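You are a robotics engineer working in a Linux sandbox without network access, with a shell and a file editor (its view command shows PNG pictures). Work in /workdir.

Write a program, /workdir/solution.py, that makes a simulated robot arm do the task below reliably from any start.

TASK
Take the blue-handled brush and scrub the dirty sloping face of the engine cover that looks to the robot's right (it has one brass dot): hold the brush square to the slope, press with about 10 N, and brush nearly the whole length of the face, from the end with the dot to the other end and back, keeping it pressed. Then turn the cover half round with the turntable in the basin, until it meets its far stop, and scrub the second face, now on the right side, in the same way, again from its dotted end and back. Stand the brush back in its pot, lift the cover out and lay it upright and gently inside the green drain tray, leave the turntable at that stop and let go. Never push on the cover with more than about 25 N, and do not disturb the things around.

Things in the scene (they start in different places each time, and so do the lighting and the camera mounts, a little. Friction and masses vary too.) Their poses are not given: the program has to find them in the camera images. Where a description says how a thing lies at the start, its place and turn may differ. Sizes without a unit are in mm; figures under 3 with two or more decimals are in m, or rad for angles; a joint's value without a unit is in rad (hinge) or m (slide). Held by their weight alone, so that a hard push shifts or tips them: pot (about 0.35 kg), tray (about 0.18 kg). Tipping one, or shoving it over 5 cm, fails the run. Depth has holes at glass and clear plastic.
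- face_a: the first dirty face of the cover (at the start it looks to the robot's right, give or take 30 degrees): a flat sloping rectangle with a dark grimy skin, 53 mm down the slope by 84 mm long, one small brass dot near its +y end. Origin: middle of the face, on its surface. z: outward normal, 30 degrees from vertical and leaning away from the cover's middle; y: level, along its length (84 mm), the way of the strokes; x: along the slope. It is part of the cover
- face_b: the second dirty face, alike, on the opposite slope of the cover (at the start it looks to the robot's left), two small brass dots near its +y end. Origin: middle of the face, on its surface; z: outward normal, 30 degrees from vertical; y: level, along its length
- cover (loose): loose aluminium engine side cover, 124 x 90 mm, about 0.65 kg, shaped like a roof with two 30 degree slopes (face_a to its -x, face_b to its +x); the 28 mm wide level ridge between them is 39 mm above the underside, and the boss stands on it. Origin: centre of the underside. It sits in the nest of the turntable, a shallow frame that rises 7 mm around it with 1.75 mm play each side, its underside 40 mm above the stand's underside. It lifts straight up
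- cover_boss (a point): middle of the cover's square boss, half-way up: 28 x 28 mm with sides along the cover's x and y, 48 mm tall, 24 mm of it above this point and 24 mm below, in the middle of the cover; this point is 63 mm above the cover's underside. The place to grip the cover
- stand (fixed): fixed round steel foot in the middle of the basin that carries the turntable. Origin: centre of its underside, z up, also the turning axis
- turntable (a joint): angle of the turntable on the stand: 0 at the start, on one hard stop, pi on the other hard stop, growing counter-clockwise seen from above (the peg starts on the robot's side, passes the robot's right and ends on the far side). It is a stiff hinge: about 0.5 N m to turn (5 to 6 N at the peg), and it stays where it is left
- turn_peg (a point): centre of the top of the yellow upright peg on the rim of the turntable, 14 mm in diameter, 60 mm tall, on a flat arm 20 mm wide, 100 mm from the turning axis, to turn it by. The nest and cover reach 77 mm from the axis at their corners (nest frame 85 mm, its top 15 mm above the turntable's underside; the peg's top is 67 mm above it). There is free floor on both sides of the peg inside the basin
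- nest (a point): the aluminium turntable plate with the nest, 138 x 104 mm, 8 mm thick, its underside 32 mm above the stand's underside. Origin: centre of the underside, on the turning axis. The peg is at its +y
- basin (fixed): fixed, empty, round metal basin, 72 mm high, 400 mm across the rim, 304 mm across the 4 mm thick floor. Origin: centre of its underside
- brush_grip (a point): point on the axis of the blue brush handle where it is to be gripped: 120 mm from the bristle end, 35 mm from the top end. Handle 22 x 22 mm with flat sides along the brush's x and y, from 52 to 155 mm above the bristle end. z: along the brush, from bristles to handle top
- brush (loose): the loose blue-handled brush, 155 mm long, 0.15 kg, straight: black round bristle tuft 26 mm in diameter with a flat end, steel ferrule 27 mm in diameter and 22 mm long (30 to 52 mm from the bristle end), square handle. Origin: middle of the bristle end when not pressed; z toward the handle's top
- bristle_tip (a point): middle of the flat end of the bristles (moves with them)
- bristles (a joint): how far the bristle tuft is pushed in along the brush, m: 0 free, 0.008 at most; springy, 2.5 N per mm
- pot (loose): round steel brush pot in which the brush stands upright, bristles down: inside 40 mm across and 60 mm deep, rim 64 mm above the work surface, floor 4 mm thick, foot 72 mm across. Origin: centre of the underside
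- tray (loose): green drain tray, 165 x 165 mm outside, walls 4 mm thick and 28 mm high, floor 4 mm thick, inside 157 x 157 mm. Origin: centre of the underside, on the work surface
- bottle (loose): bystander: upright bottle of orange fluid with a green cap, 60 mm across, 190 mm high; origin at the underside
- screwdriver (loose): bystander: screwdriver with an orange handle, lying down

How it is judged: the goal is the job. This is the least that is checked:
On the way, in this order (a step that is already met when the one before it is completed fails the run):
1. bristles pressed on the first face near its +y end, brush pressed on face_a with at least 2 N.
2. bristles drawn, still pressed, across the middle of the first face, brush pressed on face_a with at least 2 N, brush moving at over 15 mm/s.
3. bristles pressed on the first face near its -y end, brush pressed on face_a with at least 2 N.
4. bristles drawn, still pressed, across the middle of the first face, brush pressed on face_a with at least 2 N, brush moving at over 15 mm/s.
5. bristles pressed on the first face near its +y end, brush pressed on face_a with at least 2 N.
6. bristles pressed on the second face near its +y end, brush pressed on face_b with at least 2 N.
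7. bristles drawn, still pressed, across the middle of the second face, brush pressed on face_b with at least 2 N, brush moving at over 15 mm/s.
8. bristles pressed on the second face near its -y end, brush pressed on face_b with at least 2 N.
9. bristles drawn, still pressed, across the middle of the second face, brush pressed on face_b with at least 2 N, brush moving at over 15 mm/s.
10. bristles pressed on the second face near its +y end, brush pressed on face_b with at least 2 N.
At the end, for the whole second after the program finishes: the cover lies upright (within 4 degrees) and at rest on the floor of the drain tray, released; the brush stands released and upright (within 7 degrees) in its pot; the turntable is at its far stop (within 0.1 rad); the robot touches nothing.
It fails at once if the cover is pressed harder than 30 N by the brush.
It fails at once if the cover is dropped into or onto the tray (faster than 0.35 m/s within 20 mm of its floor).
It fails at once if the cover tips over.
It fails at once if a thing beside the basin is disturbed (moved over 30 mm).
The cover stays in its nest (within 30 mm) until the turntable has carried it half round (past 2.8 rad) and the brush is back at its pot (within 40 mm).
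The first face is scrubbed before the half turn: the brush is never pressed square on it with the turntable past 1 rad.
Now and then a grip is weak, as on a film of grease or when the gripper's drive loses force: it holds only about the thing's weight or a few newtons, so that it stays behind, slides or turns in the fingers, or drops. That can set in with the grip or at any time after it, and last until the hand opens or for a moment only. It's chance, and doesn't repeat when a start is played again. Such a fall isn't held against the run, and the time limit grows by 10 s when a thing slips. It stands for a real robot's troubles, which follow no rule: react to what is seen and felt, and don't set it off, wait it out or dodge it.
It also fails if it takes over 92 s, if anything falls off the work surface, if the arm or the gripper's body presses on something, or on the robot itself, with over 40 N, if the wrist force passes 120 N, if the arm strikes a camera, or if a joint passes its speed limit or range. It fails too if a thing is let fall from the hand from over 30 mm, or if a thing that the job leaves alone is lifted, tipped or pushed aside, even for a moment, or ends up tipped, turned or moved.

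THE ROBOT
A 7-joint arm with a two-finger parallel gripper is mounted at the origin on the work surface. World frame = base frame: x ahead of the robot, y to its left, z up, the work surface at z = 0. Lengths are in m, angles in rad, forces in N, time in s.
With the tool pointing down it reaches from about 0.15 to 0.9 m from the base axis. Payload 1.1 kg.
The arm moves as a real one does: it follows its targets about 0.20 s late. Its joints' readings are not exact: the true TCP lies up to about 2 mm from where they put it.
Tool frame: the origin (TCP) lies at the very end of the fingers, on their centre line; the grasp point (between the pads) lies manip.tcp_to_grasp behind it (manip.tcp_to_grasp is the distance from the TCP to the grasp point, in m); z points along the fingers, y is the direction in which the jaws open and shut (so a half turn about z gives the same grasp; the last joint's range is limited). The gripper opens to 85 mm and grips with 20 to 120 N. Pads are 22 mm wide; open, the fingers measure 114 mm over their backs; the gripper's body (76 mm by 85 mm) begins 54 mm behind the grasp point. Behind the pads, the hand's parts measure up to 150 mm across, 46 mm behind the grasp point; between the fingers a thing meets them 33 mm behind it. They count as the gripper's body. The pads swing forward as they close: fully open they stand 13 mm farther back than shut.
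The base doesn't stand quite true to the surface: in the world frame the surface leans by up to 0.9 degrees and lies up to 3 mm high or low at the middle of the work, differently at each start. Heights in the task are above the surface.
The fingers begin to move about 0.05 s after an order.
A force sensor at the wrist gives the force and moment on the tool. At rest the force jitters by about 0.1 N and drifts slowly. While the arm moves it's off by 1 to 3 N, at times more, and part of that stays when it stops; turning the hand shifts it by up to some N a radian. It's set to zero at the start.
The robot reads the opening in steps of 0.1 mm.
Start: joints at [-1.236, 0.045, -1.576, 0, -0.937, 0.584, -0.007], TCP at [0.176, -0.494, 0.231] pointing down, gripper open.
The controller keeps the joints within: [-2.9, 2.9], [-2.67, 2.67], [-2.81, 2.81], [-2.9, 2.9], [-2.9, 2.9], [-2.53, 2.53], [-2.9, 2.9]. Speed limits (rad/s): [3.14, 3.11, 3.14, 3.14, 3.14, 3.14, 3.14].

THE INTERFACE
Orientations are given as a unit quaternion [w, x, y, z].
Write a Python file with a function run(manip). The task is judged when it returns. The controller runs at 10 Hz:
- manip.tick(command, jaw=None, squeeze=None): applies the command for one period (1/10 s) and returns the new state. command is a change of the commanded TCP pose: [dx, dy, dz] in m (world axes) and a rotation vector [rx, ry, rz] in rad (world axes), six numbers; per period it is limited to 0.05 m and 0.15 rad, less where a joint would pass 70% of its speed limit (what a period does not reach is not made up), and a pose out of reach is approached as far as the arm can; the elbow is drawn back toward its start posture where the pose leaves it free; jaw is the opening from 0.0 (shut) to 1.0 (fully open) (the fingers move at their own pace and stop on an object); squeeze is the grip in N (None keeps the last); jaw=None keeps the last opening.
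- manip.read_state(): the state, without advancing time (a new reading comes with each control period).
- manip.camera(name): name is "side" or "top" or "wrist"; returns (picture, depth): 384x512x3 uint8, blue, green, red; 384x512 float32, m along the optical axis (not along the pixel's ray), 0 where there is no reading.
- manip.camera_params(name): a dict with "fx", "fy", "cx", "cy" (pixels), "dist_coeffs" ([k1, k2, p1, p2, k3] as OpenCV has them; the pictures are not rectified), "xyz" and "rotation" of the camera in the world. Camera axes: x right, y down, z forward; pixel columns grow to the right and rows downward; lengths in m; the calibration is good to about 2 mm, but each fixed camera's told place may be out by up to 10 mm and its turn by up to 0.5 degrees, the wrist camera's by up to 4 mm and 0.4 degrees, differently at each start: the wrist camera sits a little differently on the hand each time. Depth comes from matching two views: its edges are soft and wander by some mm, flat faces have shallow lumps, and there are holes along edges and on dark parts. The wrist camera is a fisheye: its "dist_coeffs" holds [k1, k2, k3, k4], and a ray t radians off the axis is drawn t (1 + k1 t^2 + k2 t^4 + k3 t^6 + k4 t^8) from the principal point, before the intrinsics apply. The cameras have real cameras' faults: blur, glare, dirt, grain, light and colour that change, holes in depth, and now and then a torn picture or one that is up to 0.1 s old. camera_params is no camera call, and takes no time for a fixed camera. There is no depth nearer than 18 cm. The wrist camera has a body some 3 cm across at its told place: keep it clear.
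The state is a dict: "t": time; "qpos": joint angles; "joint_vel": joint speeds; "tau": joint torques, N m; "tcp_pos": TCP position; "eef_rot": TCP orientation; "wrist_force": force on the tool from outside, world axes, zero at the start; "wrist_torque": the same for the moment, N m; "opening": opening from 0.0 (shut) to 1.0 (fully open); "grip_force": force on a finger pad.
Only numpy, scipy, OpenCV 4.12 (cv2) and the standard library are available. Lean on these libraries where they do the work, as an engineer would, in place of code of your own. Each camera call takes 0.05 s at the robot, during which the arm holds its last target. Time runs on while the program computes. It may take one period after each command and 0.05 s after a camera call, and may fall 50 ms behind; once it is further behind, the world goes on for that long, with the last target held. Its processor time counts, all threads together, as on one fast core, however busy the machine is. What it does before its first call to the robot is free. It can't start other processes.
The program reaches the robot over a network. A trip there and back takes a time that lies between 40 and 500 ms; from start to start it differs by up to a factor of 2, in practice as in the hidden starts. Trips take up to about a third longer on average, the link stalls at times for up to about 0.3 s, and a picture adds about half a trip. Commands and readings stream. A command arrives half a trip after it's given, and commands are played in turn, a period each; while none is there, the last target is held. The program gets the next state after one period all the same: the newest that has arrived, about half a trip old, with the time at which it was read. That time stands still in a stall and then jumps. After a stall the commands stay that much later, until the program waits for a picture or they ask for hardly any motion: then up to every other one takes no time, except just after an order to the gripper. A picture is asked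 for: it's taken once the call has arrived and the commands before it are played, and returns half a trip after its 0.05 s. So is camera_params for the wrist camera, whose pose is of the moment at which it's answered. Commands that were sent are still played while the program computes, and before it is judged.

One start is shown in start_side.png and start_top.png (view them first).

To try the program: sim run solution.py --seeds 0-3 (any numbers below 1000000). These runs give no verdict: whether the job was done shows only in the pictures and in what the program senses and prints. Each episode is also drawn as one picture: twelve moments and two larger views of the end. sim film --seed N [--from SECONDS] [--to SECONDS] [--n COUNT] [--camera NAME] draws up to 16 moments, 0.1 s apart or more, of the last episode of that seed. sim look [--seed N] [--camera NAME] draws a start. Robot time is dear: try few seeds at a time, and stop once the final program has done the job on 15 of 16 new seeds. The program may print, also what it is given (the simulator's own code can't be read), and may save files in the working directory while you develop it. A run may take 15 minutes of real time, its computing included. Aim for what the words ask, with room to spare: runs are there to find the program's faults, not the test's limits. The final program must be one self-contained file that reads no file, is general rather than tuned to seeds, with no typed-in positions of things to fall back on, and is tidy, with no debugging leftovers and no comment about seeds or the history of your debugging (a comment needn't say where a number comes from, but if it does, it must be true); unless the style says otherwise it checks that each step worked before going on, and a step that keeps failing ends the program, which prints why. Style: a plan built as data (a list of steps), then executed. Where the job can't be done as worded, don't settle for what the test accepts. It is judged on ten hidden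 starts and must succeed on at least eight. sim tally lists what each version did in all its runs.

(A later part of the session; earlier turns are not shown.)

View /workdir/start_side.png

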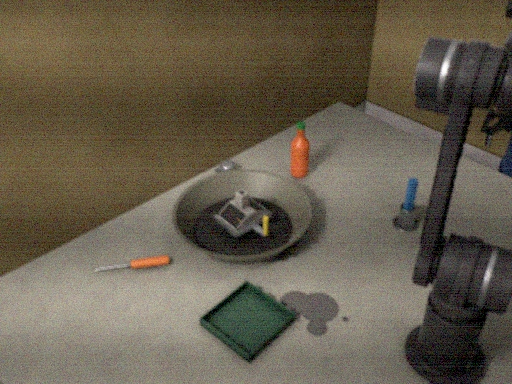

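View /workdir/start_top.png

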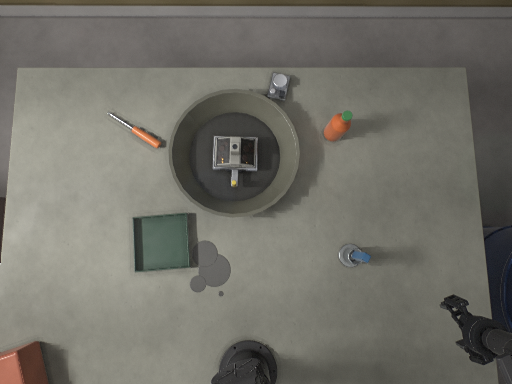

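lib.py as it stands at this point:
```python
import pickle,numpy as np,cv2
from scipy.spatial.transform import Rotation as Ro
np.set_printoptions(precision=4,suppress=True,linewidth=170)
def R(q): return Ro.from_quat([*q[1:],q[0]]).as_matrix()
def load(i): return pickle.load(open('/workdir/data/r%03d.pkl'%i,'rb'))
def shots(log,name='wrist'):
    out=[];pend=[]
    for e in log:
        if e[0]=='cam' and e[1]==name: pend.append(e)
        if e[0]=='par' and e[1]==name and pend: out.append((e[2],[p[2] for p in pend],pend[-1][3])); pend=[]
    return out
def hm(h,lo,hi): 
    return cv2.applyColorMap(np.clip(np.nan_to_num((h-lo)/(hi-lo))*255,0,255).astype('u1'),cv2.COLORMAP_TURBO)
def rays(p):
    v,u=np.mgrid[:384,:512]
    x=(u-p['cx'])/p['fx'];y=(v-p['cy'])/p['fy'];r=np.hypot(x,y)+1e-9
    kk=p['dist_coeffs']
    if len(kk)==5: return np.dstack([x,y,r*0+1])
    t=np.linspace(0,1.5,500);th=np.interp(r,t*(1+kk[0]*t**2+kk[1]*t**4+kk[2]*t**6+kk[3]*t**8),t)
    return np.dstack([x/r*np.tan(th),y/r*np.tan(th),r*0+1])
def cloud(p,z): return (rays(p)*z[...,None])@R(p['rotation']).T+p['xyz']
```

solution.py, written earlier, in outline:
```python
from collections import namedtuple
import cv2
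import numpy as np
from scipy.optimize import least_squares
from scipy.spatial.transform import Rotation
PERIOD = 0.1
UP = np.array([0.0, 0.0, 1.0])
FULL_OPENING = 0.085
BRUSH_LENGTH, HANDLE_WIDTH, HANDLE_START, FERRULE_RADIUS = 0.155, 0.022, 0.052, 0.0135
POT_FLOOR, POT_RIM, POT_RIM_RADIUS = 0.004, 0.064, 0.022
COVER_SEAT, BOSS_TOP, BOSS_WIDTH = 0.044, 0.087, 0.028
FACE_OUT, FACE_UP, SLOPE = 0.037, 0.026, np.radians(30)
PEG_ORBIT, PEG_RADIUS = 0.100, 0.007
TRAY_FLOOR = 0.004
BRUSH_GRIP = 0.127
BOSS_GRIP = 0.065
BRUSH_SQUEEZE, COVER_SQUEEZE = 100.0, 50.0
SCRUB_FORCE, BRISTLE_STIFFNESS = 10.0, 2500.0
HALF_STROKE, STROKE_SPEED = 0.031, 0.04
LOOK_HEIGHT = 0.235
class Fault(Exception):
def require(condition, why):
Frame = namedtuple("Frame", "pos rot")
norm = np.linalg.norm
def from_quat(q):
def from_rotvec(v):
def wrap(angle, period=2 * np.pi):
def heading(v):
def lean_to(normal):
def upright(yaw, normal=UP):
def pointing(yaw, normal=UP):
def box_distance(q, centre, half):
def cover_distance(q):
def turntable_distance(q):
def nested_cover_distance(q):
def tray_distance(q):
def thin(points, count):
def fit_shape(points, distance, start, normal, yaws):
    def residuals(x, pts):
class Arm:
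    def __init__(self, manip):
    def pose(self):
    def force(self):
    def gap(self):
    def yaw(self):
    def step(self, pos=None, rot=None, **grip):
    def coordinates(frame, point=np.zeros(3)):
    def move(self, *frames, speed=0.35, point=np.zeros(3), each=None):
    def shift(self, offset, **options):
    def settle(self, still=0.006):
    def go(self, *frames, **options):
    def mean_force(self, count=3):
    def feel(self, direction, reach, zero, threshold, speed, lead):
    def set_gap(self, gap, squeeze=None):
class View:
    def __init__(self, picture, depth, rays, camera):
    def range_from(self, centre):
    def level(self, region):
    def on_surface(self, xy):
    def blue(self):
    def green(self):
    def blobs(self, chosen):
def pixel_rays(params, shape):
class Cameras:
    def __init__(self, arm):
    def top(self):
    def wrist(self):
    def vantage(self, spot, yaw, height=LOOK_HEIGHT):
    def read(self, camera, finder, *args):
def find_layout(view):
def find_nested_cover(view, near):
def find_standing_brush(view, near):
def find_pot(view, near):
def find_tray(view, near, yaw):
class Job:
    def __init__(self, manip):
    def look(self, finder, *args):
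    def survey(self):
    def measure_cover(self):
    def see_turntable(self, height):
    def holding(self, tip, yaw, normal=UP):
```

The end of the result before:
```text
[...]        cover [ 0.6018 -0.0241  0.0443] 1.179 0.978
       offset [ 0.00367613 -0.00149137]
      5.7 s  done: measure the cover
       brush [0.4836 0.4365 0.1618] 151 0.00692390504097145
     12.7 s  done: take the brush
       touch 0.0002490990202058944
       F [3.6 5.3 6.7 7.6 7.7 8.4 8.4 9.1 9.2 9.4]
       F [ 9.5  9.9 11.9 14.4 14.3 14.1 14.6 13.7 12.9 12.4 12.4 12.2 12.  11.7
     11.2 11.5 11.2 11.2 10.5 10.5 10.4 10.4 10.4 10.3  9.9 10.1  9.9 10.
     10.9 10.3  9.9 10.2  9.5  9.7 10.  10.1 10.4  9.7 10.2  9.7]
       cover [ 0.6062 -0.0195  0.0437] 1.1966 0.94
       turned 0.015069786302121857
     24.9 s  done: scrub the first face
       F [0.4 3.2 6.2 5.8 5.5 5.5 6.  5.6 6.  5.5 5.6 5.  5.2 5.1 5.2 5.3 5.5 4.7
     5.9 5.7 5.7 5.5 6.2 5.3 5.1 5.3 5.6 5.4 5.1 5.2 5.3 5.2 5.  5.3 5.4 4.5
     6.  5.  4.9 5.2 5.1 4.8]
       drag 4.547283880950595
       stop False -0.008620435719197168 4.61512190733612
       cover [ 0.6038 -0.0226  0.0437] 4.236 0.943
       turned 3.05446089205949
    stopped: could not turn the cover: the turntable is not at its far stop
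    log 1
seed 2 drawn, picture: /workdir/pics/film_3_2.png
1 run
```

```bash
cd /workdir; cat > tl.py <<'E'
from lib import *
import sys
L=load(int(sys.argv[1])); a,b=float(sys.argv[2]),float(sys.argv[3]); p=L[0][1]['tcp_pos'].copy(); Rc=R(L[0][1]['eef_rot'])
for e in L:
    if e[0]=='tick':
        p=p+e[1][:3]; Rc=Ro.from_rotvec(e[1][3:]).as_matrix()@Rc; s=e[4]
        if a<s['t']<b: print('%.2f'%s['t'],(s['tcp_pos']*1e3).round(1),(e[1][:3]*1e3).round(1),((s['tcp_pos']-p)*1e3).round(1),(Ro.from_matrix(R(s['eef_rot'])@Rc.T).as_rotvec()).round(3),s['wrist_force'].round(1),(R(s['eef_rot']).T@s['wrist_torque']).round(2),'gap %.1f'%(s['opening']*85),'g %.0f'%s['grip_force'],e[2] if e[2] is not None else '')
    if e[0]=='cam' and a<e[3]['t']<b: print('cam',e[1])
E
python3 tl.py 1 9.5 13; echo; python3 tl.py 1 15.5 22; echo;python3 tl.py 1 32 36.5
cat > v4.py <<'E'
from lib import *
import solution as S,sys
L=load(int(sys.argv[1])); p=[e for e in L if e[0]=='par' and e[1]=='wrist'][0][2]
cams=[e for e in L if e[0]=='cam' and e[1]=='wrist']
s=L[0][1];Rt=R(s['eef_rot']);mount=S.Frame(Rt.T@(p['xyz']-s['tcp_pos']),Rt.T@R(p['rotation']))
ry=S.pixel_rays(p,(384,512))
a=[];b=[]
for k in map(int,sys.argv[2:]):
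    im,z=cams[k][2]; P=(ry*z[...,None])@mount.rot.T+mount.pos
    h=hm(P[...,2],0,.14);h[z==0]=0
    f=lambda x:cv2.resize(x[170:290,216:296],None,fx=5,fy=5,interpolation=cv2.INTER_CUBIC)
    a.append(f(im));b.append(f(h))
    if k==int(sys.argv[2]):
        for v in range(180,225): print(v,(P[v,258]*1e3).round(1),im[v,258])
cv2.imwrite('m.png',np.vstack([np.hstack(a),np.hstack(b)]))
E
python3 v4.py 1 3 4 5 6
```

View /workdir/m.png

View /workdir/pics/film_3_2.png

```text
9.57 [483.4 437.  191.3] [ 0.   0.  -4.2] [-0.2 -0.2  5.3] [-0.001 -0.002  0.001] [-0.3 -0.3  0.1] [-0.01  0.01  0.  ] gap 55.0 g 0 
9.68 [484.  437.3 190.8] [ 0.   0.  -8.3] [ 0.4  0.1 13.2] [ 0.    -0.003  0.   ] [-0.3  0.2  0.4] [-0.02 -0.01  0.01] gap 55.0 g 0 
9.78 [485.6 438.6 189.2] [  0.    0.  -12.5] [ 2.   1.4 24. ] [ 0.004 -0.006  0.   ] [ 0.1 -0.1  0.6] [-0.    0.01  0.01] gap 55.0 g 0 
9.88 [485.8 438.6 181.9] [  0.    0.  -12.5] [ 2.2  1.4 29.2] [ 0.004 -0.006  0.   ] [-0.1  0.1 -0. ] [-0.01  0.    0.01] gap 55.0 g 0 
9.97 [484.8 437.7 169.9] [  0.    0.  -12.5] [ 1.2  0.5 29.7] [ 0.001 -0.004  0.   ] [ 0.5 -0.7  0.6] [-0.03 -0.02  0.01] gap 55.0 g 0 
10.07 [484.1 437.1 156.9] [  0.    0.  -12.5] [ 0.5 -0.1 29.3] [-0.    -0.002  0.   ] [-0.  -0.4 -0. ] [-0.02 -0.01  0.  ] gap 55.0 g 0 
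10.18 [483.8 437.  144.3] [ 0.   0.  -8.3] [ 0.2 -0.2 25. ] [-0.    -0.001 -0.   ] [0.  0.2 0.2] [ 0.   -0.01  0.02] gap 55.0 g 0 
10.28 [483.6 436.8 132.6] [ 0.   0.  -4.2] [ 0.  -0.4 17.5] [-0.001 -0.001 -0.   ] [ 0.2 -0.1 -0.5] [-0.01 -0.02  0.  ] gap 55.0 g 0 
10.38 [483.4 436.6 123.7] [0. 0. 0.] [-0.2 -0.6  8.6] [-0.001 -0.    -0.   ] [-0.5 -0.1 -0.1] [-0.01 -0.   -0.02] gap 55.0 g 0 
10.47 [483.4 436.5 118.7] [0. 0. 0.] [-0.2 -0.6  3.5] [-0.001 -0.    -0.   ] [-0.2 -0.1 -0.8] [-0.01 -0.02  0.01] gap 55.0 g 0 
10.57 [483.6 436.8 117. ] [0. 0. 0.] [ 0.1 -0.4  1.9] [-0.001 -0.001 -0.   ] [ 0.1 -0.  -0.2] [0.   0.02 0.01] gap 55.0 g 0 
10.68 [483.9 437.  116.7] [0. 0. 0.] [ 0.3 -0.2  1.5] [ 0.    -0.002 -0.   ] [0.4 0.1 0. ] [-0.01 -0.02 -0.01] gap 55.0 g 0 
10.78 [483.9 437.  116.5] [0. 0. 0.] [ 0.3 -0.2  1.3] [ 0.    -0.002 -0.   ] [0.2 0.2 0.1] [ 0.   -0.01  0.  ] gap 54.5 g 0 0.0
10.88 [483.9 436.9 116.3] [0. 0. 0.] [ 0.3 -0.2  1.1] [ 0.    -0.002 -0.   ] [-0.1 -0.2 -0.1] [ 0.01 -0.01  0.  ] gap 40.6 g 0 
10.97 [483.8 436.9 116.1] [0. 0. 0.] [ 0.2 -0.3  0.9] [ 0.    -0.002 -0.   ] [ 0.3 -0.2  0.2] [-0.01 -0.01 -0.02] gap 25.6 g 0 
11.07 [483.8 436.9 116. ] [0. 0. 0.] [ 0.2 -0.2  0.9] [ 0.    -0.002 -0.   ] [ 0.3 -0.3  0.8] [-0.03 -0.03 -0.02] gap 21.5 g 37 
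11.18 [483.8 436.9 116. ] [0. 0. 0.] [ 0.2 -0.2  0.9] [ 0.    -0.002 -0.   ] [ 0.2 -0.3  0.8] [ 0.01 -0.03 -0.  ] gap 21.5 g 37 
11.28 [483.9 437.  116. ] [0. 0. 0.] [ 0.3 -0.2  0.9] [ 0.    -0.002 -0.   ] [-0.1 -0.2  1.5] [-0.03 -0.02  0.  ] gap 20.8 g 101 
11.38 [483.8 437.  116. ] [ 0.  -0.1  4.3] [ 0.3 -0.1 -3.5] [ 0.    -0.002 -0.   ] [-0.  -0.2  1.2] [-0.01 -0.02  0.01] gap 20.8 g 101 
11.47 [483.8 437.  116. ] [ 0.  -0.1  8.6] [  0.3  -0.  -12. ] [ 0.    -0.002 -0.   ] [-0.2 -0.6  1.4] [ 0.01 -0.02 -0.01] gap 20.8 g 101 
11.57 [483.6 436.7 116.1] [ 0.  -0.2 12.9] [ -0.   -0.1 -24.7] [-0.001 -0.001 -0.   ] [ 1.   0.3 -0. ] [0.15 0.07 0.02] gap 20.8 g 101 
11.68 [481.5 434.8 121.5] [ 0.  -0.2 12.9] [ -2.1  -1.8 -32.2] [-0.006  0.006  0.   ] [-1.  -0.7 -2.7] [-0.04 -0.03  0.02] gap 20.8 g 101 
11.78 [482.5 435.5 134.2] [ 0.  -0.2 12.9] [ -1.1  -0.9 -32.3] [-0.004  0.003 -0.   ] [ 0.2  0.2 -1.4] [-0.02 -0.01 -0.01] gap 20.8 g 101 
11.88 [483.6 436.3 149.1] [ 0.  -0.2 12.9] [ -0.    0.1 -30.3] [-0.001 -0.    -0.   ] [ 0.5 -0.2 -1.1] [ 0.01 -0.01 -0.01] gap 20.8 g 101 
11.97 [483.9 436.4 163.1] [ 0.  -0.2 12.9] [  0.3   0.4 -29.2] [ 0.    -0.001  0.   ] [ 0.5  0.3 -0.9] [-0.   -0.   -0.02] gap 20.8 g 101 
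12.07 [483.9 436.2 176.2] [ 0.  -0.1  8.6] [  0.3   0.3 -24.6] [ 0.    -0.002  0.   ] [ 0.2  0.1 -1.8] [ 0.02  0.01 -0.01] gap 20.8 g 101 
12.18 [484.  436.1 188.3] [ 0.  -0.1  4.3] [  0.4   0.3 -16.8] [ 0.001 -0.002  0.   ] [ 0.3  0.4 -1.7] [-0.03 -0.    0.02] gap 20.8 g 101 
12.28 [484.1 436.1 197.6] [0. 0. 0.] [ 0.4  0.3 -7.6] [ 0.001 -0.002  0.   ] [ 0.2 -0.5 -0.9] [-0.   -0.01 -0.01] gap 20.8 g 101 
12.38 [484.  435.9 202.8] [0. 0. 0.] [ 0.4  0.1 -2.3] [ 0.001 -0.002  0.   ] [ 0.1  0.3 -1.2] [-0.02 -0.01  0.  ] gap 20.8 g 101 
12.47 [483.7 435.6 204.5] [0. 0. 0.] [ 0.1 -0.2 -0.6] [ 0.    -0.001  0.   ] [-0.2 -0.1 -1.4] [-0.01 -0.01  0.01] gap 20.8 g 101 
12.57 [483.5 435.4 204.9] [0. 0. 0.] [-0.2 -0.4 -0.3] [-0.001 -0.001  0.   ] [ 0.2 -0.  -1.5] [-0.01 -0.01 -0.01] gap 20.8 g 101 
cam wrist
12.78 [483.5 435.4 205.4] [  1.  -12.4   1.2] [-1.2 12.  -0.9] [-0.011  0.003  0.039] [ 0.   0.2 -1.6] [ 0.04  0.   -0.  ] gap 20.8 g 101 
12.88 [484.7 433.1 207.6] [  2.1 -24.8   2.3] [-2.1 34.5 -1. ] [-0.031  0.007  0.107] [-0.   1.4 -1.2] [ 0.06 -0.03 -0.  ] gap 20.8 g 101 
12.98 [486.5 423.  209.3] [  3.1 -37.2   3.4] [-3.4 61.5 -2.7] [-0.055  0.008  0.188] [ 0.4  0.7 -1.7] [ 0.11 -0.03 -0.  ] gap 20.8 g 101 

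15.58 [539.5 -99.9 171.2] [0. 0. 0.] [-0.1 -0.6  1.8] [-0.001  0.001  0.   ] [-0.2 -0.  -1.4] [0.02 0.5  0.01] gap 20.8 g 101 
15.68 [539.7 -99.9 170.8] [0. 0. 0.] [ 0.2 -0.6  1.4] [-0.001  0.    -0.   ] [ 0.  -0.1 -1.4] [-0.01  0.5  -0.  ] gap 20.8 g 101 
cam wrist
15.90 [ 540.  -100.   170.4] [0. 0. 0.] [ 0.4 -0.7  1. ] [-0.002 -0.    -0.   ] [-0.1  0.2 -1.5] [ 0.    0.51 -0.01] gap 20.8 g 101 
16.00 [ 540.  -100.   170.3] [0. 0. 0.] [ 0.5 -0.8  0.8] [-0.002 -0.    -0.   ] [-0.5  0.  -1.5] [-0.01  0.5  -0.01] gap 20.8 g 101 
16.10 [ 540.1 -100.1  170.2] [ 0.2  0.6 -1. ] [ 0.3 -1.4  1.8] [-0.002 -0.    -0.001] [-0.3  0.  -1.2] [-0.    0.51 -0.01] gap 20.8 g 101 
16.20 [ 540.3 -100.1  170. ] [ 0.2  0.6 -1. ] [ 0.3 -1.9  2.6] [-0.002 -0.001 -0.001] [-0.2 -0.  -1.1] [-0.01  0.49  0.01] gap 20.8 g 101 
16.30 [540.3 -99.7 169.3] [ 0.2  0.4 -0.8] [ 0.1 -2.   2.6] [-0.002 -0.    -0.001] [ 0.  -0.2 -1.2] [-0.    0.51  0.  ] gap 20.8 g 101 
16.40 [540.4 -99.  168.4] [ 0.2  0.4 -0.7] [ 0.1 -1.6  2.5] [-0.002 -0.    -0.001] [ 0.2 -0.2 -1.7] [0.   0.5  0.01] gap 20.8 g 101 
16.50 [540.4 -98.4 167.6] [ 0.2  0.5 -1. ] [-0.1 -1.6  2.6] [-0.002  0.    -0.   ] [ 0.4 -0.3 -1.5] [-0.    0.51  0.  ] gap 20.8 g 101 
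16.60 [540.5 -97.9 166.8] [ 0.2  0.5 -0.8] [-0.2 -1.6  2.6] [-0.001  0.    -0.   ] [-0.2 -0.2 -1.3] [-0.    0.51  0.  ] gap 20.8 g 101 
16.70 [540.6 -97.3 165.9] [ 0.2  0.4 -0.8] [-0.3 -1.5  2.6] [-0.001  0.001  0.   ] [-0.1 -0.1 -1.4] [-0.01  0.52  0.  ] gap 20.8 g 101 
16.80 [540.7 -96.8 165.1] [ 0.2  0.5 -0.9] [-0.4 -1.4  2.6] [-0.001  0.001  0.   ] [-0.2 -0.5 -1.5] [-0.01  0.5  -0.  ] gap 20.8 g 101 
16.90 [540.7 -96.2 164.3] [ 0.2  0.5 -0.9] [-0.6 -1.3  2.7] [-0.001  0.001  0.   ] [-0.2 -0.5 -1.1] [-0.01  0.51 -0.01] gap 20.8 g 101 
17.00 [540.9 -95.8 163.5] [ 0.2  0.5 -0.9] [-0.6 -1.3  2.8] [-0.001  0.001  0.001] [-0.4 -1.7 -0.1] [-0.01  0.54  0.  ] gap 20.8 g 101 
17.10 [541.  -95.4 162.9] [ 0.2  0.4 -0.7] [-0.6 -1.4  2.9] [-0.001  0.001  0.001] [-1.  -2.   1.5] [-0.02  0.58 -0.01] gap 20.8 g 101 
17.20 [541.2 -94.9 162.3] [ 0.1  0.2 -0.4] [-0.5 -1.1  2.7] [-0.001  0.001  0.001] [-1.6 -2.4  3. ] [-0.14  0.48 -0.01] gap 20.8 g 101 
17.30 [541.5 -94.4 161.7] [ 0.1  0.2 -0.3] [-0.3 -0.7  2.4] [-0.     0.001  0.001] [-2.  -2.4  4.5] [-0.21  0.27 -0.02] gap 20.8 g 102 
17.40 [541.8 -94.2 161.3] [ 0.   0.1 -0.2] [-0.1 -0.6  2.1] [-0.001  0.     0.   ] [-2.3 -2.6  5.4] [-0.21  0.19  0.01] gap 20.8 g 102 
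17.50 [542.  -94.1 161. ] [ 0.   0.1 -0.1] [ 0.1 -0.6  2. ] [-0.001 -0.     0.   ] [-1.7 -2.9  5.5] [-0.18  0.17 -0.01] gap 20.8 g 102 
17.60 [542.1 -94.  160.8] [ 0.   0.1 -0.1] [ 0.2 -0.5  1.9] [-0.001 -0.     0.   ] [-2.  -3.1  6.2] [-0.22  0.18 -0.02] gap 20.8 g 102 
17.70 [542.1 -93.9 160.7] [ 0.   0.1 -0.1] [ 0.2 -0.5  1.9] [-0.001 -0.     0.   ] [-2.4 -3.1  6.1] [-0.26  0.15  0.  ] gap 20.8 g 102 
17.80 [542.2 -93.9 160.6] [ 0.   0.1 -0.1] [ 0.2 -0.5  1.9] [-0.001 -0.     0.   ] [-2.5 -3.2  6.8] [-0.32  0.15 -0.  ] gap 20.8 g 102 
17.90 [542.2 -93.8 160.5] [ 0.   0.  -0.1] [ 0.2 -0.5  1.8] [-0.001 -0.     0.   ] [-3.  -3.   6.9] [-0.35  0.14  0.01] gap 20.8 g 102 
18.00 [542.2 -93.8 160.4] [ 0.  0. -0.] [ 0.3 -0.6  1.8] [-0.001 -0.     0.   ] [-2.9 -3.2  7.1] [-0.39  0.12  0.  ] gap 20.8 g 102 
18.09 [542.3 -93.8 160.4] [ 0.  0. -0.] [ 0.3 -0.6  1.8] [-0.001 -0.     0.   ] [-2.8 -3.3  7.1] [-0.41  0.14 -0.02] gap 20.8 g 102 
18.20 [542.3 -93.8 160.3] [ 3.6 -1.5 -0.1] [-3.3  0.9  1.8] [-0.001 -0.     0.   ] [-3.3 -3.3  7.6] [-0.48  0.16 -0.02] gap 20.8 g 102 
18.30 [542.4 -93.6 159.6] [ 3.6 -1.5 -0. ] [-6.7  2.6  1.1] [-0.     0.001  0.   ] [-2.4 -3.9  9.8] [-0.06  0.   -0.01] gap 20.8 g 103 
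18.40 [543.5 -93.6 158.3] [ 3.6 -1.5  0.1] [-9.2  4.1 -0.2] [0.001 0.002 0.001] [-5.5 -4.9 11.4] [-0.79  0.2  -0.  ] gap 20.8 g 103 
18.50 [546.5 -95.1 158. ] [ 3.5 -1.6  0.2] [-9.7  4.2 -0.8] [0.001 0.002 0.   ] [-5.7 -5.1 11.1] [-0.84  0.44 -0.01] gap 20.8 g 103 
18.60 [550.  -96.8 158. ] [ 3.5 -1.6  0.2] [-9.8  4.1 -1. ] [ 0.     0.002 -0.   ] [-5.7 -5.7 10.5] [-0.84  0.48 -0.01] gap 20.8 g 103 
18.70 [553.4 -98.4 158.1] [ 3.5 -1.6  0.2] [-9.9  4.1 -1.1] [ 0.     0.002 -0.   ] [-5.6 -6.1 10.9] [-0.82  0.49 -0.  ] gap 20.8 g 103 
18.80 [ 556.9 -100.   158.2] [ 3.5 -1.6  0.2] [-9.9  4.2 -1.3] [ 0.     0.002 -0.   ] [-5.2 -5.3 10.4] [-0.79  0.5  -0.  ] gap 20.8 g 103 
18.90 [ 560.5 -101.6  158.4] [ 3.5 -1.6  0.2] [-9.9  4.2 -1.3] [ 0.     0.002 -0.   ] [-5.3 -5.1  9.5] [-0.76  0.49  0.01] gap 20.8 g 103 
18.97 [ 562.8 -102.6  158.5] [ 3.5 -1.6  0.1] [-11.1   4.7  -1.4] [ 0.     0.002 -0.   ] [-5.1 -4.7  9.3] [-0.74  0.5  -0.01] gap 20.8 g 103 
18.97 [ 562.8 -102.6  158.5] [ 3.6 -1.5  0.1] [-14.7   6.2  -1.5] [ 0.     0.002 -0.   ] [-5.1 -4.7  9.3] [-0.74  0.5  -0.01] gap 20.8 g 103 
19.20 [ 570.4 -106.1  158.7] [ 3.6 -1.5 -0. ] [-10.7   4.3  -1.3] [ 0.     0.002 -0.   ] [-4.8 -5.   8.9] [-0.67  0.49  0.01] gap 20.8 g 103 
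19.30 [ 571.9 -106.7  158.7] [ 3.6 -1.5  0.1] [-12.7   5.2  -1.3] [ 0.     0.002 -0.   ] [-4.8 -4.8  8.8] [-0.71  0.53  0.01] gap 20.8 g 103 
19.40 [ 574.3 -107.7  158.8] [ 3.6 -1.5  0.1] [-13.8   5.7  -1.3] [ 0.     0.002 -0.   ] [-4.7 -4.8  8.4] [-0.67  0.5  -0.01] gap 20.8 g 103 
19.50 [ 577.5 -109.1  158.9] [ 3.6 -1.5  0.1] [-14.2   5.8  -1.3] [ 0.     0.002 -0.   ] [-4.4 -4.6  8.1] [-0.65  0.51  0.  ] gap 20.8 g 103 
19.60 [ 580.9 -110.6  158.9] [ 3.6 -1.5  0. ] [-14.4   5.9  -1.4] [ 0.     0.002 -0.   ] [-4.8 -4.7  8.3] [-0.65  0.49 -0.  ] gap 20.8 g 103 
19.70 [ 584.4 -112.1  158.9] [ 3.6 -1.5  0.1] [-14.4   5.9  -1.4] [ 0.     0.002 -0.   ] [-4.6 -4.8  7.9] [-0.65  0.5   0.  ] gap 20.8 g 103 
19.80 [ 588.  -113.6  158.9] [-0.  -0.   0.1] [-10.9   4.4  -1.4] [ 0.     0.002 -0.   ] [-4.5 -4.4  8.1] [-0.63  0.49  0.01] gap 20.8 g 103 
19.90 [ 591.5 -115.1  159. ] [-0.  -0.   0.1] [-7.3  2.9 -1.5] [ 0.     0.002 -0.   ] [-4.7 -4.1  7.5] [-0.61  0.5  -0.  ] gap 20.8 g 103 
20.00 [ 594.7 -116.5  159. ] [-0. -0.  0.] [-4.1  1.5 -1.5] [ 0.     0.002 -0.   ] [-4.  -4.6  7.4] [-0.59  0.49 -0.02] gap 20.8 g 103 
20.10 [ 596.3 -117.2  159. ] [-0. -0.  0.] [-2.5  0.8 -1.5] [ 0.     0.002 -0.   ] [-4.3 -4.4  7.2] [-0.61  0.48 -0.01] gap 20.8 g 103 
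20.20 [ 596.8 -117.4  159. ] [-3.6  1.5  0. ] [ 1.6 -0.9 -1.5] [ 0.     0.002 -0.   ] [-4.4 -4.3  7.3] [-0.6   0.5  -0.01] gap 20.8 g 103 
20.30 [ 596.9 -117.5  159.1] [-3.6  1.5  0. ] [ 5.3 -2.4 -1.5] [ 0.     0.002 -0.   ] [-4.4 -4.4  7.2] [-0.57  0.54 -0.01] gap 20.8 g 103 
20.40 [ 596.7 -117.4  159. ] [-3.6  1.5  0. ] [ 8.7 -3.7 -1.6] [ 0.     0.002 -0.001] [-1.6 -5.1  7.3] [ 0.18  0.49 -0.01] gap 20.8 g 102 
20.50 [ 595.8 -116.9  159.2] [-3.6  1.5  0. ] [11.4 -4.7 -1.5] [-0.002 -0.001 -0.002] [ 0.  -5.7  7. ] [ 0.64  0.47 -0.01] gap 20.8 g 102 
20.60 [ 593.3 -115.5  159.3] [-3.6  1.5  0. ] [12.5 -4.8 -1.4] [-0.003 -0.002 -0.002] [-0.3 -5.7  7.1] [ 0.59  0.51 -0.01] gap 20.8 g 102 
20.70 [ 590.5 -114.1  159.4] [-3.6  1.5  0. ] [13.2 -4.9 -1.3] [-0.004 -0.003 -0.002] [ 0.  -5.4  7.1] [0.56 0.48 0.01] gap 20.8 g 102 
20.79 [ 587.2 -112.7  159.5] [-3.6  1.5  0. ] [13.5 -4.9 -1.2] [-0.004 -0.003 -0.002] [-0.3 -5.3  7.2] [ 0.57  0.47 -0.01] gap 20.8 g 102 
20.90 [ 583.3 -111.1  159.6] [-3.6  1.5  0. ] [13.2 -4.7 -1.2] [-0.004 -0.003 -0.002] [-0.6 -6.3  7.6] [0.55 0.45 0.01] gap 20.8 g 102 
21.00 [ 579.7 -109.6  159.6] [-3.6  1.4  0.1] [13.2 -4.7 -1.2] [-0.004 -0.003 -0.002] [-0.1 -5.5  7.4] [ 0.58  0.46 -0.  ] gap 20.8 g 102 
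21.10 [ 576.2 -108.1  159.7] [-3.6  1.5  0. ] [13.2 -4.7 -1.2] [-0.004 -0.003 -0.002] [ 0.1 -5.2  7.2] [0.55 0.45 0.02] gap 20.8 g 102 
21.20 [ 572.6 -106.6  159.7] [-3.6  1.5  0. ] [13.2 -4.6 -1.2] [-0.004 -0.003 -0.002] [-0.8 -5.7  7.1] [ 0.58  0.45 -0.01] gap 20.8 g 102 
21.30 [ 569.  -105.1  159.8] [-3.6  1.5  0. ] [13.2 -4.6 -1.2] [-0.004 -0.003 -0.002] [-0.4 -5.1  6.7] [ 0.58  0.47 -0.  ] gap 20.8 g 102 
21.40 [ 565.4 -103.6  159.8] [-3.6  1.5 -0. ] [13.2 -4.6 -1.1] [-0.004 -0.003 -0.002] [-0.2 -5.7  6.6] [ 0.58  0.46 -0.  ] gap 20.8 g 102 
21.49 [ 562.1 -102.2  159.9] [-3.6  1.5  0. ] [13.5 -4.7 -1.1] [-0.003 -0.003 -0.002] [-0.  -5.9  6.9] [ 0.57  0.47 -0.01] gap 20.8 g 102 
21.60 [ 558.3 -100.6  159.9] [-3.6  1.5  0. ] [13.2 -4.6 -1. ] [-0.003 -0.003 -0.002] [-0.5 -5.7  7.1] [ 0.56  0.47 -0.01] gap 20.8 g 102 
21.70 [554.7 -99.1 160. ] [-3.6  1.5  0. ] [13.3 -4.5 -1. ] [-0.003 -0.003 -0.002] [-0.3 -5.8  7.4] [ 0.57  0.47 -0.01] gap 20.8 g 102 
21.80 [551.1 -97.6 160. ] [-0. -0.  0.] [ 9.7 -3.  -1. ] [-0.003 -0.004 -0.002] [-0.1 -5.8  6.6] [0.57 0.47 0.  ] gap 20.8 g 102 
21.89 [548.1 -96.3 160.1] [ 0.  0. -0.] [ 6.7 -1.7 -0.9] [-0.003 -0.003 -0.002] [ 0.1 -5.8  7.2] [0.55 0.47 0.01] gap 20.8 g 102 

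32.04 [673.3 -95.4 161.2] [1.6 2.  0. ] [-12.9 -11.5  -0.1] [ 0.     0.007 -0.115] [-3.2 -4.1 -2.1] [-1.34 -0.09  0.03] gap 20.8 g 101 
32.14 [677.2 -91.4 161.2] [0. 0. 0.] [-8.9 -7.4 -0. ] [ 0.001  0.006 -0.061] [-2.7 -4.  -2.1] [-1.29 -0.14  0.02] gap 20.8 g 101 
32.24 [679.6 -88.8 161.3] [0. 0. 0.] [-6.5 -4.8  0. ] [ 0.001  0.005 -0.029] [-3.6 -3.9 -2.5] [-1.3  -0.34  0.02] gap 20.8 g 101 
32.34 [681.2 -87.1 161.4] [0. 0. 0.] [-4.9 -3.1  0.2] [ 0.001  0.005 -0.014] [-3.3 -3.4 -1.7] [-1.24 -0.44 -0.02] gap 20.8 g 101 
32.44 [681.9 -86.5 161.5] [0. 0. 0.] [-4.3 -2.5  0.2] [ 0.001  0.004 -0.007] [-3.9 -3.5 -2.1] [-1.26 -0.43  0.01] gap 20.8 g 101 
32.48 [681.9 -86.4 161.5] [0. 0. 0.] [-4.2 -2.4  0.2] [ 0.001  0.004 -0.006] [-3.9 -3.7 -1.9] [-1.27 -0.45 -0.  ] gap 20.8 g 101 
32.64 [682.  -86.3 161.5] [0. 0. 0.] [-4.1 -2.4  0.2] [ 0.001  0.004 -0.004] [-4.1 -3.7 -2.2] [-1.28 -0.41  0.  ] gap 20.8 g 101 
32.74 [682.  -86.3 161.5] [0. 0. 0.] [-4.1 -2.3  0.2] [ 0.001  0.004 -0.004] [-4.2 -3.8 -2.2] [-1.26 -0.43  0.  ] gap 20.8 g 101 
32.84 [682.  -86.3 161.5] [0. 0. 0.] [-4.1 -2.3  0.2] [ 0.001  0.004 -0.004] [-4.1 -3.6 -2.2] [-1.26 -0.43  0.02] gap 20.8 g 101 
32.94 [682.  -86.3 161.5] [0. 0. 0.] [-4.1 -2.3  0.3] [ 0.001  0.004 -0.004] [-4.  -4.1 -2.2] [-1.28 -0.4  -0.01] gap 20.8 g 101 
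33.04 [682.  -86.3 161.5] [0. 0. 0.] [-4.1 -2.3  0.3] [ 0.001  0.004 -0.004] [-4.  -3.6 -2.2] [-1.27 -0.42  0.01] gap 20.8 g 101 
33.14 [682.  -86.3 161.5] [0. 0. 0.] [-4.1 -2.3  0.3] [ 0.001  0.004 -0.004] [-3.7 -4.  -2.4] [-1.26 -0.42  0.01] gap 20.8 g 101 
33.24 [682.1 -86.3 161.5] [0. 0. 0.] [-4.1 -2.3  0.3] [ 0.001  0.004 -0.004] [-4.  -3.7 -2.1] [-1.26 -0.45 -0.01] gap 20.8 g 101 
33.33 [682.1 -86.3 161.5] [0. 0. 0.] [-4.1 -2.3  0.3] [ 0.001  0.004 -0.004] [-4.2 -3.9 -1.9] [-1.28 -0.44 -0.  ] gap 20.8 g 101 
33.44 [682.1 -86.3 161.5] [0. 0. 0.] [-4.  -2.4  0.3] [ 0.001  0.004 -0.004] [-4. -4. -2.] [-1.26 -0.45  0.01] gap 20.8 g 101 
33.54 [682.1 -86.3 161.5] [0. 0. 0.] [-4.  -2.4  0.3] [ 0.001  0.004 -0.004] [-4.2 -3.7 -2.2] [-1.24 -0.45 -0.01] gap 20.8 g 101 
33.64 [682.1 -86.3 161.5] [0. 0. 0.] [-4.  -2.4  0.3] [ 0.001  0.004 -0.004] [-3.9 -3.6 -2. ] [-1.25 -0.46 -0.01] gap 20.8 g 101 
33.74 [682.1 -86.3 161.5] [0. 0. 0.] [-4.  -2.4  0.3] [ 0.001  0.004 -0.004] [-4.5 -3.8 -1.8] [-1.27 -0.45 -0.01] gap 20.8 g 101 
33.84 [682.1 -86.3 161.5] [0. 0. 0.] [-4.  -2.4  0.3] [ 0.001  0.004 -0.004] [-4.2 -4.  -2.2] [-1.28 -0.43  0.  ] gap 20.8 g 101 
33.94 [682.1 -86.3 161.5] [0. 0. 0.] [-4.  -2.4  0.3] [ 0.001  0.004 -0.004] [-3.9 -4.  -2.4] [-1.26 -0.45  0.  ] gap 20.8 g 101 
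34.04 [682.1 -86.3 161.5] [0. 0. 0.] [-4.  -2.4  0.3] [ 0.001  0.004 -0.004] [-3.9 -3.7 -2.2] [-1.28 -0.45  0.01] gap 20.8 g 101 
34.14 [682.2 -86.3 161.5] [0. 0. 0.] [-4.  -2.4  0.3] [ 0.001  0.004 -0.004] [-4.  -3.8 -2.2] [-1.26 -0.42 -0.01] gap 20.8 g 101 
34.24 [682.2 -86.3 161.6] [0. 0. 0.] [-4.  -2.4  0.3] [ 0.001  0.004 -0.004] [-4.  -4.  -2.2] [-1.28 -0.43  0.  ] gap 20.8 g 101 
34.34 [682.2 -86.3 161.6] [0. 0. 0.] [-4.  -2.4  0.3] [ 0.001  0.004 -0.004] [-4.2 -3.8 -2.1] [-1.26 -0.43  0.02] gap 20.8 g 101 
34.44 [682.2 -86.3 161.6] [0. 0. 0.] [-3.9 -2.4  0.3] [ 0.     0.004 -0.004] [-4.2 -3.7 -2. ] [-1.26 -0.45  0.01] gap 20.8 g 101 
34.47 [682.2 -86.3 161.6] [0. 0. 0.] [-3.9 -2.4  0.3] [ 0.     0.004 -0.004] [-3.9 -3.7 -1.9] [-1.25 -0.46  0.  ] gap 20.8 g 101 
34.63 [682.2 -86.3 161.6] [0. 0. 0.] [-3.9 -2.4  0.3] [ 0.     0.004 -0.004] [-4.  -3.5 -2. ] [-1.26 -0.45  0.  ] gap 20.8 g 101 
34.74 [682.2 -86.3 161.6] [0. 0. 0.] [-3.9 -2.4  0.3] [ 0.     0.004 -0.004] [-4.3 -3.7 -2.1] [-1.25 -0.44 -0.  ] gap 20.8 g 101 
34.84 [682.2 -86.3 161.6] [0. 0. 0.] [-3.9 -2.4  0.3] [ 0.     0.004 -0.004] [-4.  -3.8 -1.9] [-1.27 -0.45 -0.01] gap 20.8 g 101 
34.94 [682.2 -86.3 161.6] [0. 0. 0.] [-3.9 -2.4  0.3] [ 0.     0.004 -0.004] [-4.1 -3.7 -2.2] [-1.26 -0.45  0.01] gap 20.8 g 101 
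35.04 [682.2 -86.3 161.6] [0. 0. 0.] [-3.9 -2.4  0.3] [ 0.     0.004 -0.004] [-3.9 -3.7 -2.1] [-1.25 -0.44  0.01] gap 20.8 g 101 
35.14 [682.2 -86.3 161.6] [0. 0. 0.] [-3.9 -2.4  0.3] [ 0.     0.004 -0.004] [-4.  -3.9 -2.2] [-1.28 -0.4  -0.  ] gap 20.8 g 101 
35.24 [682.2 -86.3 161.6] [0. 0. 0.] [-3.9 -2.4  0.3] [ 0.     0.004 -0.004] [-4.  -3.8 -2.2] [-1.26 -0.42 -0.  ] gap 20.8 g 101 
35.34 [682.2 -86.3 161.6] [0. 0. 0.] [-3.9 -2.4  0.3] [ 0.     0.004 -0.004] [-4.1 -4.  -2.3] [-1.26 -0.42 -0.02] gap 20.8 g 101 
35.44 [682.2 -86.3 161.6] [0. 0. 0.] [-3.9 -2.4  0.3] [ 0.     0.004 -0.004] [-4.  -3.9 -2.2] [-1.26 -0.41 -0.01] gap 20.8 g 101 
35.54 [682.2 -86.3 161.6] [0. 0. 0.] [-3.9 -2.4  0.3] [ 0.     0.004 -0.004] [-4.  -3.7 -2.4] [-1.26 -0.42 -0.01] gap 20.8 g 101 
35.64 [682.3 -86.3 161.6] [0. 0. 0.] [-3.9 -2.4  0.4] [ 0.     0.004 -0.004] [-3.9 -3.9 -2.2] [-1.26 -0.43  0.01] gap 20.8 g 101 
35.73 [682.3 -86.3 161.6] [0. 0. 0.] [-3.9 -2.4  0.4] [ 0.     0.004 -0.004] [-4.  -4.  -2.3] [-1.26 -0.43  0.  ] gap 20.8 g 101 
35.84 [682.3 -86.3 161.6] [0. 0. 0.] [-3.9 -2.4  0.3] [ 0.     0.004 -0.004] [-3.9 -3.8 -2.3] [-1.25 -0.43  0.  ] gap 20.8 g 101 
35.94 [682.2 -86.3 161.6] [0. 0. 0.] [-3.9 -2.4  0.4] [ 0.     0.004 -0.004] [-4.  -3.7 -2.3] [-1.26 -0.43 -0.01] gap 20.8 g 101 
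36.04 [682.3 -86.3 161.6] [0. 0. 0.] [-3.9 -2.4  0.4] [ 0.     0.004 -0.004] [-3.9 -3.7 -2.2] [-1.25 -0.43  0.01] gap 20.8 g 101 
36.14 [682.3 -86.4 161.6] [0. 0. 0.] [-3.9 -2.4  0.4] [ 0.     0.004 -0.004] [-3.9 -3.8 -2.1] [-1.26 -0.41 -0.01] gap 20.8 g 101 
36.24 [682.3 -86.3 161.6] [0. 0. 0.] [-3.9 -2.4  0.4] [ 0.     0.004 -0.004] [-3.8 -3.9 -2.3] [-1.25 -0.43 -0.  ] gap 20.8 g 101 
36.34 [682.3 -86.3 161.6] [0. 0. 0.] [-3.9 -2.4  0.3] [ 0.     0.004 -0.004] [-3.9 -3.8 -2.2] [-1.26 -0.44 -0.01] gap 20.8 g 101 
36.44 [682.2 -86.3 161.6] [0. 0. 0.] [-3.9 -2.4  0.3] [ 0.     0.004 -0.004] [-4.1 -3.9 -2.2] [-1.27 -0.43  0.01] gap 20.8 g 101 
180 [ 14.2   0.8 155.2] [142 143 142]
181 [  4.4   1.4 189.6] [107 106 103]
182 [  0.5   1.5 195.9] [106 103  99]
183 [ -2.3   1.5 197.3] [107 103  99]
184 [ -4.6   1.5 196.4] [105 101  97]
185 [ -6.8   1.5 195.4] [106 102  98]
186 [ -9.8   1.6 197.1] [105 101  98]
187 [ -8.7   1.3 183.4] [104 102  99]
188 [  5.4   0.3 123.2] [111 110 108]
189 [  9.2  -0.  102.5] [112 113 112]
190 [ 9.6 -0.2 95. ] [109 110 110]
191 [ 9.6 -0.3 88.8] [107 108 108]
192 [ 9.5 -0.3 83.5] [117 119 120]
193 [10.1 -0.5 76.1] [131 134 136]
194 [ 9.6 -0.5 72.2] [129 133 136]
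195 [10.5 -0.6 64.6] [128 133 136]
196 [10.  -0.7 61.1] [128 133 135]
197 [ 9.3 -0.7 58.6] [105 110 111]
198 [ 8.5 -0.8 56.6] [113 115 114]
199 [ 8.5 -0.8 52.2] [107 106 102]
200 [ 8.7 -0.9 47.5] [108 105  98]
201 [ 7.8 -0.9 45.8] [109 104  97]
202 [ 8.2 -1.  40.9] [109 104  97]
203 [ 8.  -1.1 37.6] [109 103  96]
204 [ 7.9 -1.1 34.2] [107 102  94]
205 [  78.1   -4.2 -142.1] [107 101  93]
206 [ 8.7 -1.3 25.3] [107 101  93]
207 [  78.1   -4.2 -142.1] [106 100  92]
208 [  78.1   -4.2 -142.1] [106  99  91]
209 [  78.1   -4.2 -142.1] [105  98  90]
210 [  78.1   -4.2 -142.1] [104  98  90]
211 [  78.1   -4.2 -142.1] [103  97  89]
212 [  78.1   -4.2 -142.1] [103  97  88]
213 [  78.1   -4.2 -142.1] [102  96  88]
214 [  78.1   -4.2 -142.1] [101  94  86]
215 [  78.1   -4.2 -142.1] [100  94  85]
216 [  78.1   -4.2 -142.1] [100  94  85]
217 [  78.1   -4.2 -142.1] [99 93 84]
218 [  78.1   -4.2 -142.1] [99 92 83]
219 [  78.1   -4.2 -142.1] [98 92 82]
220 [  78.1   -4.2 -142.1] [98 91 82]
221 [  78.1   -4.2 -142.1] [98 91 81]
222 [  78.1   -4.2 -142.1] [98 90 81]
223 [  78.1   -4.2 -142.1] [97 89 80]
224 [  78.1   -4.2 -142.1] [96 89 79]
```

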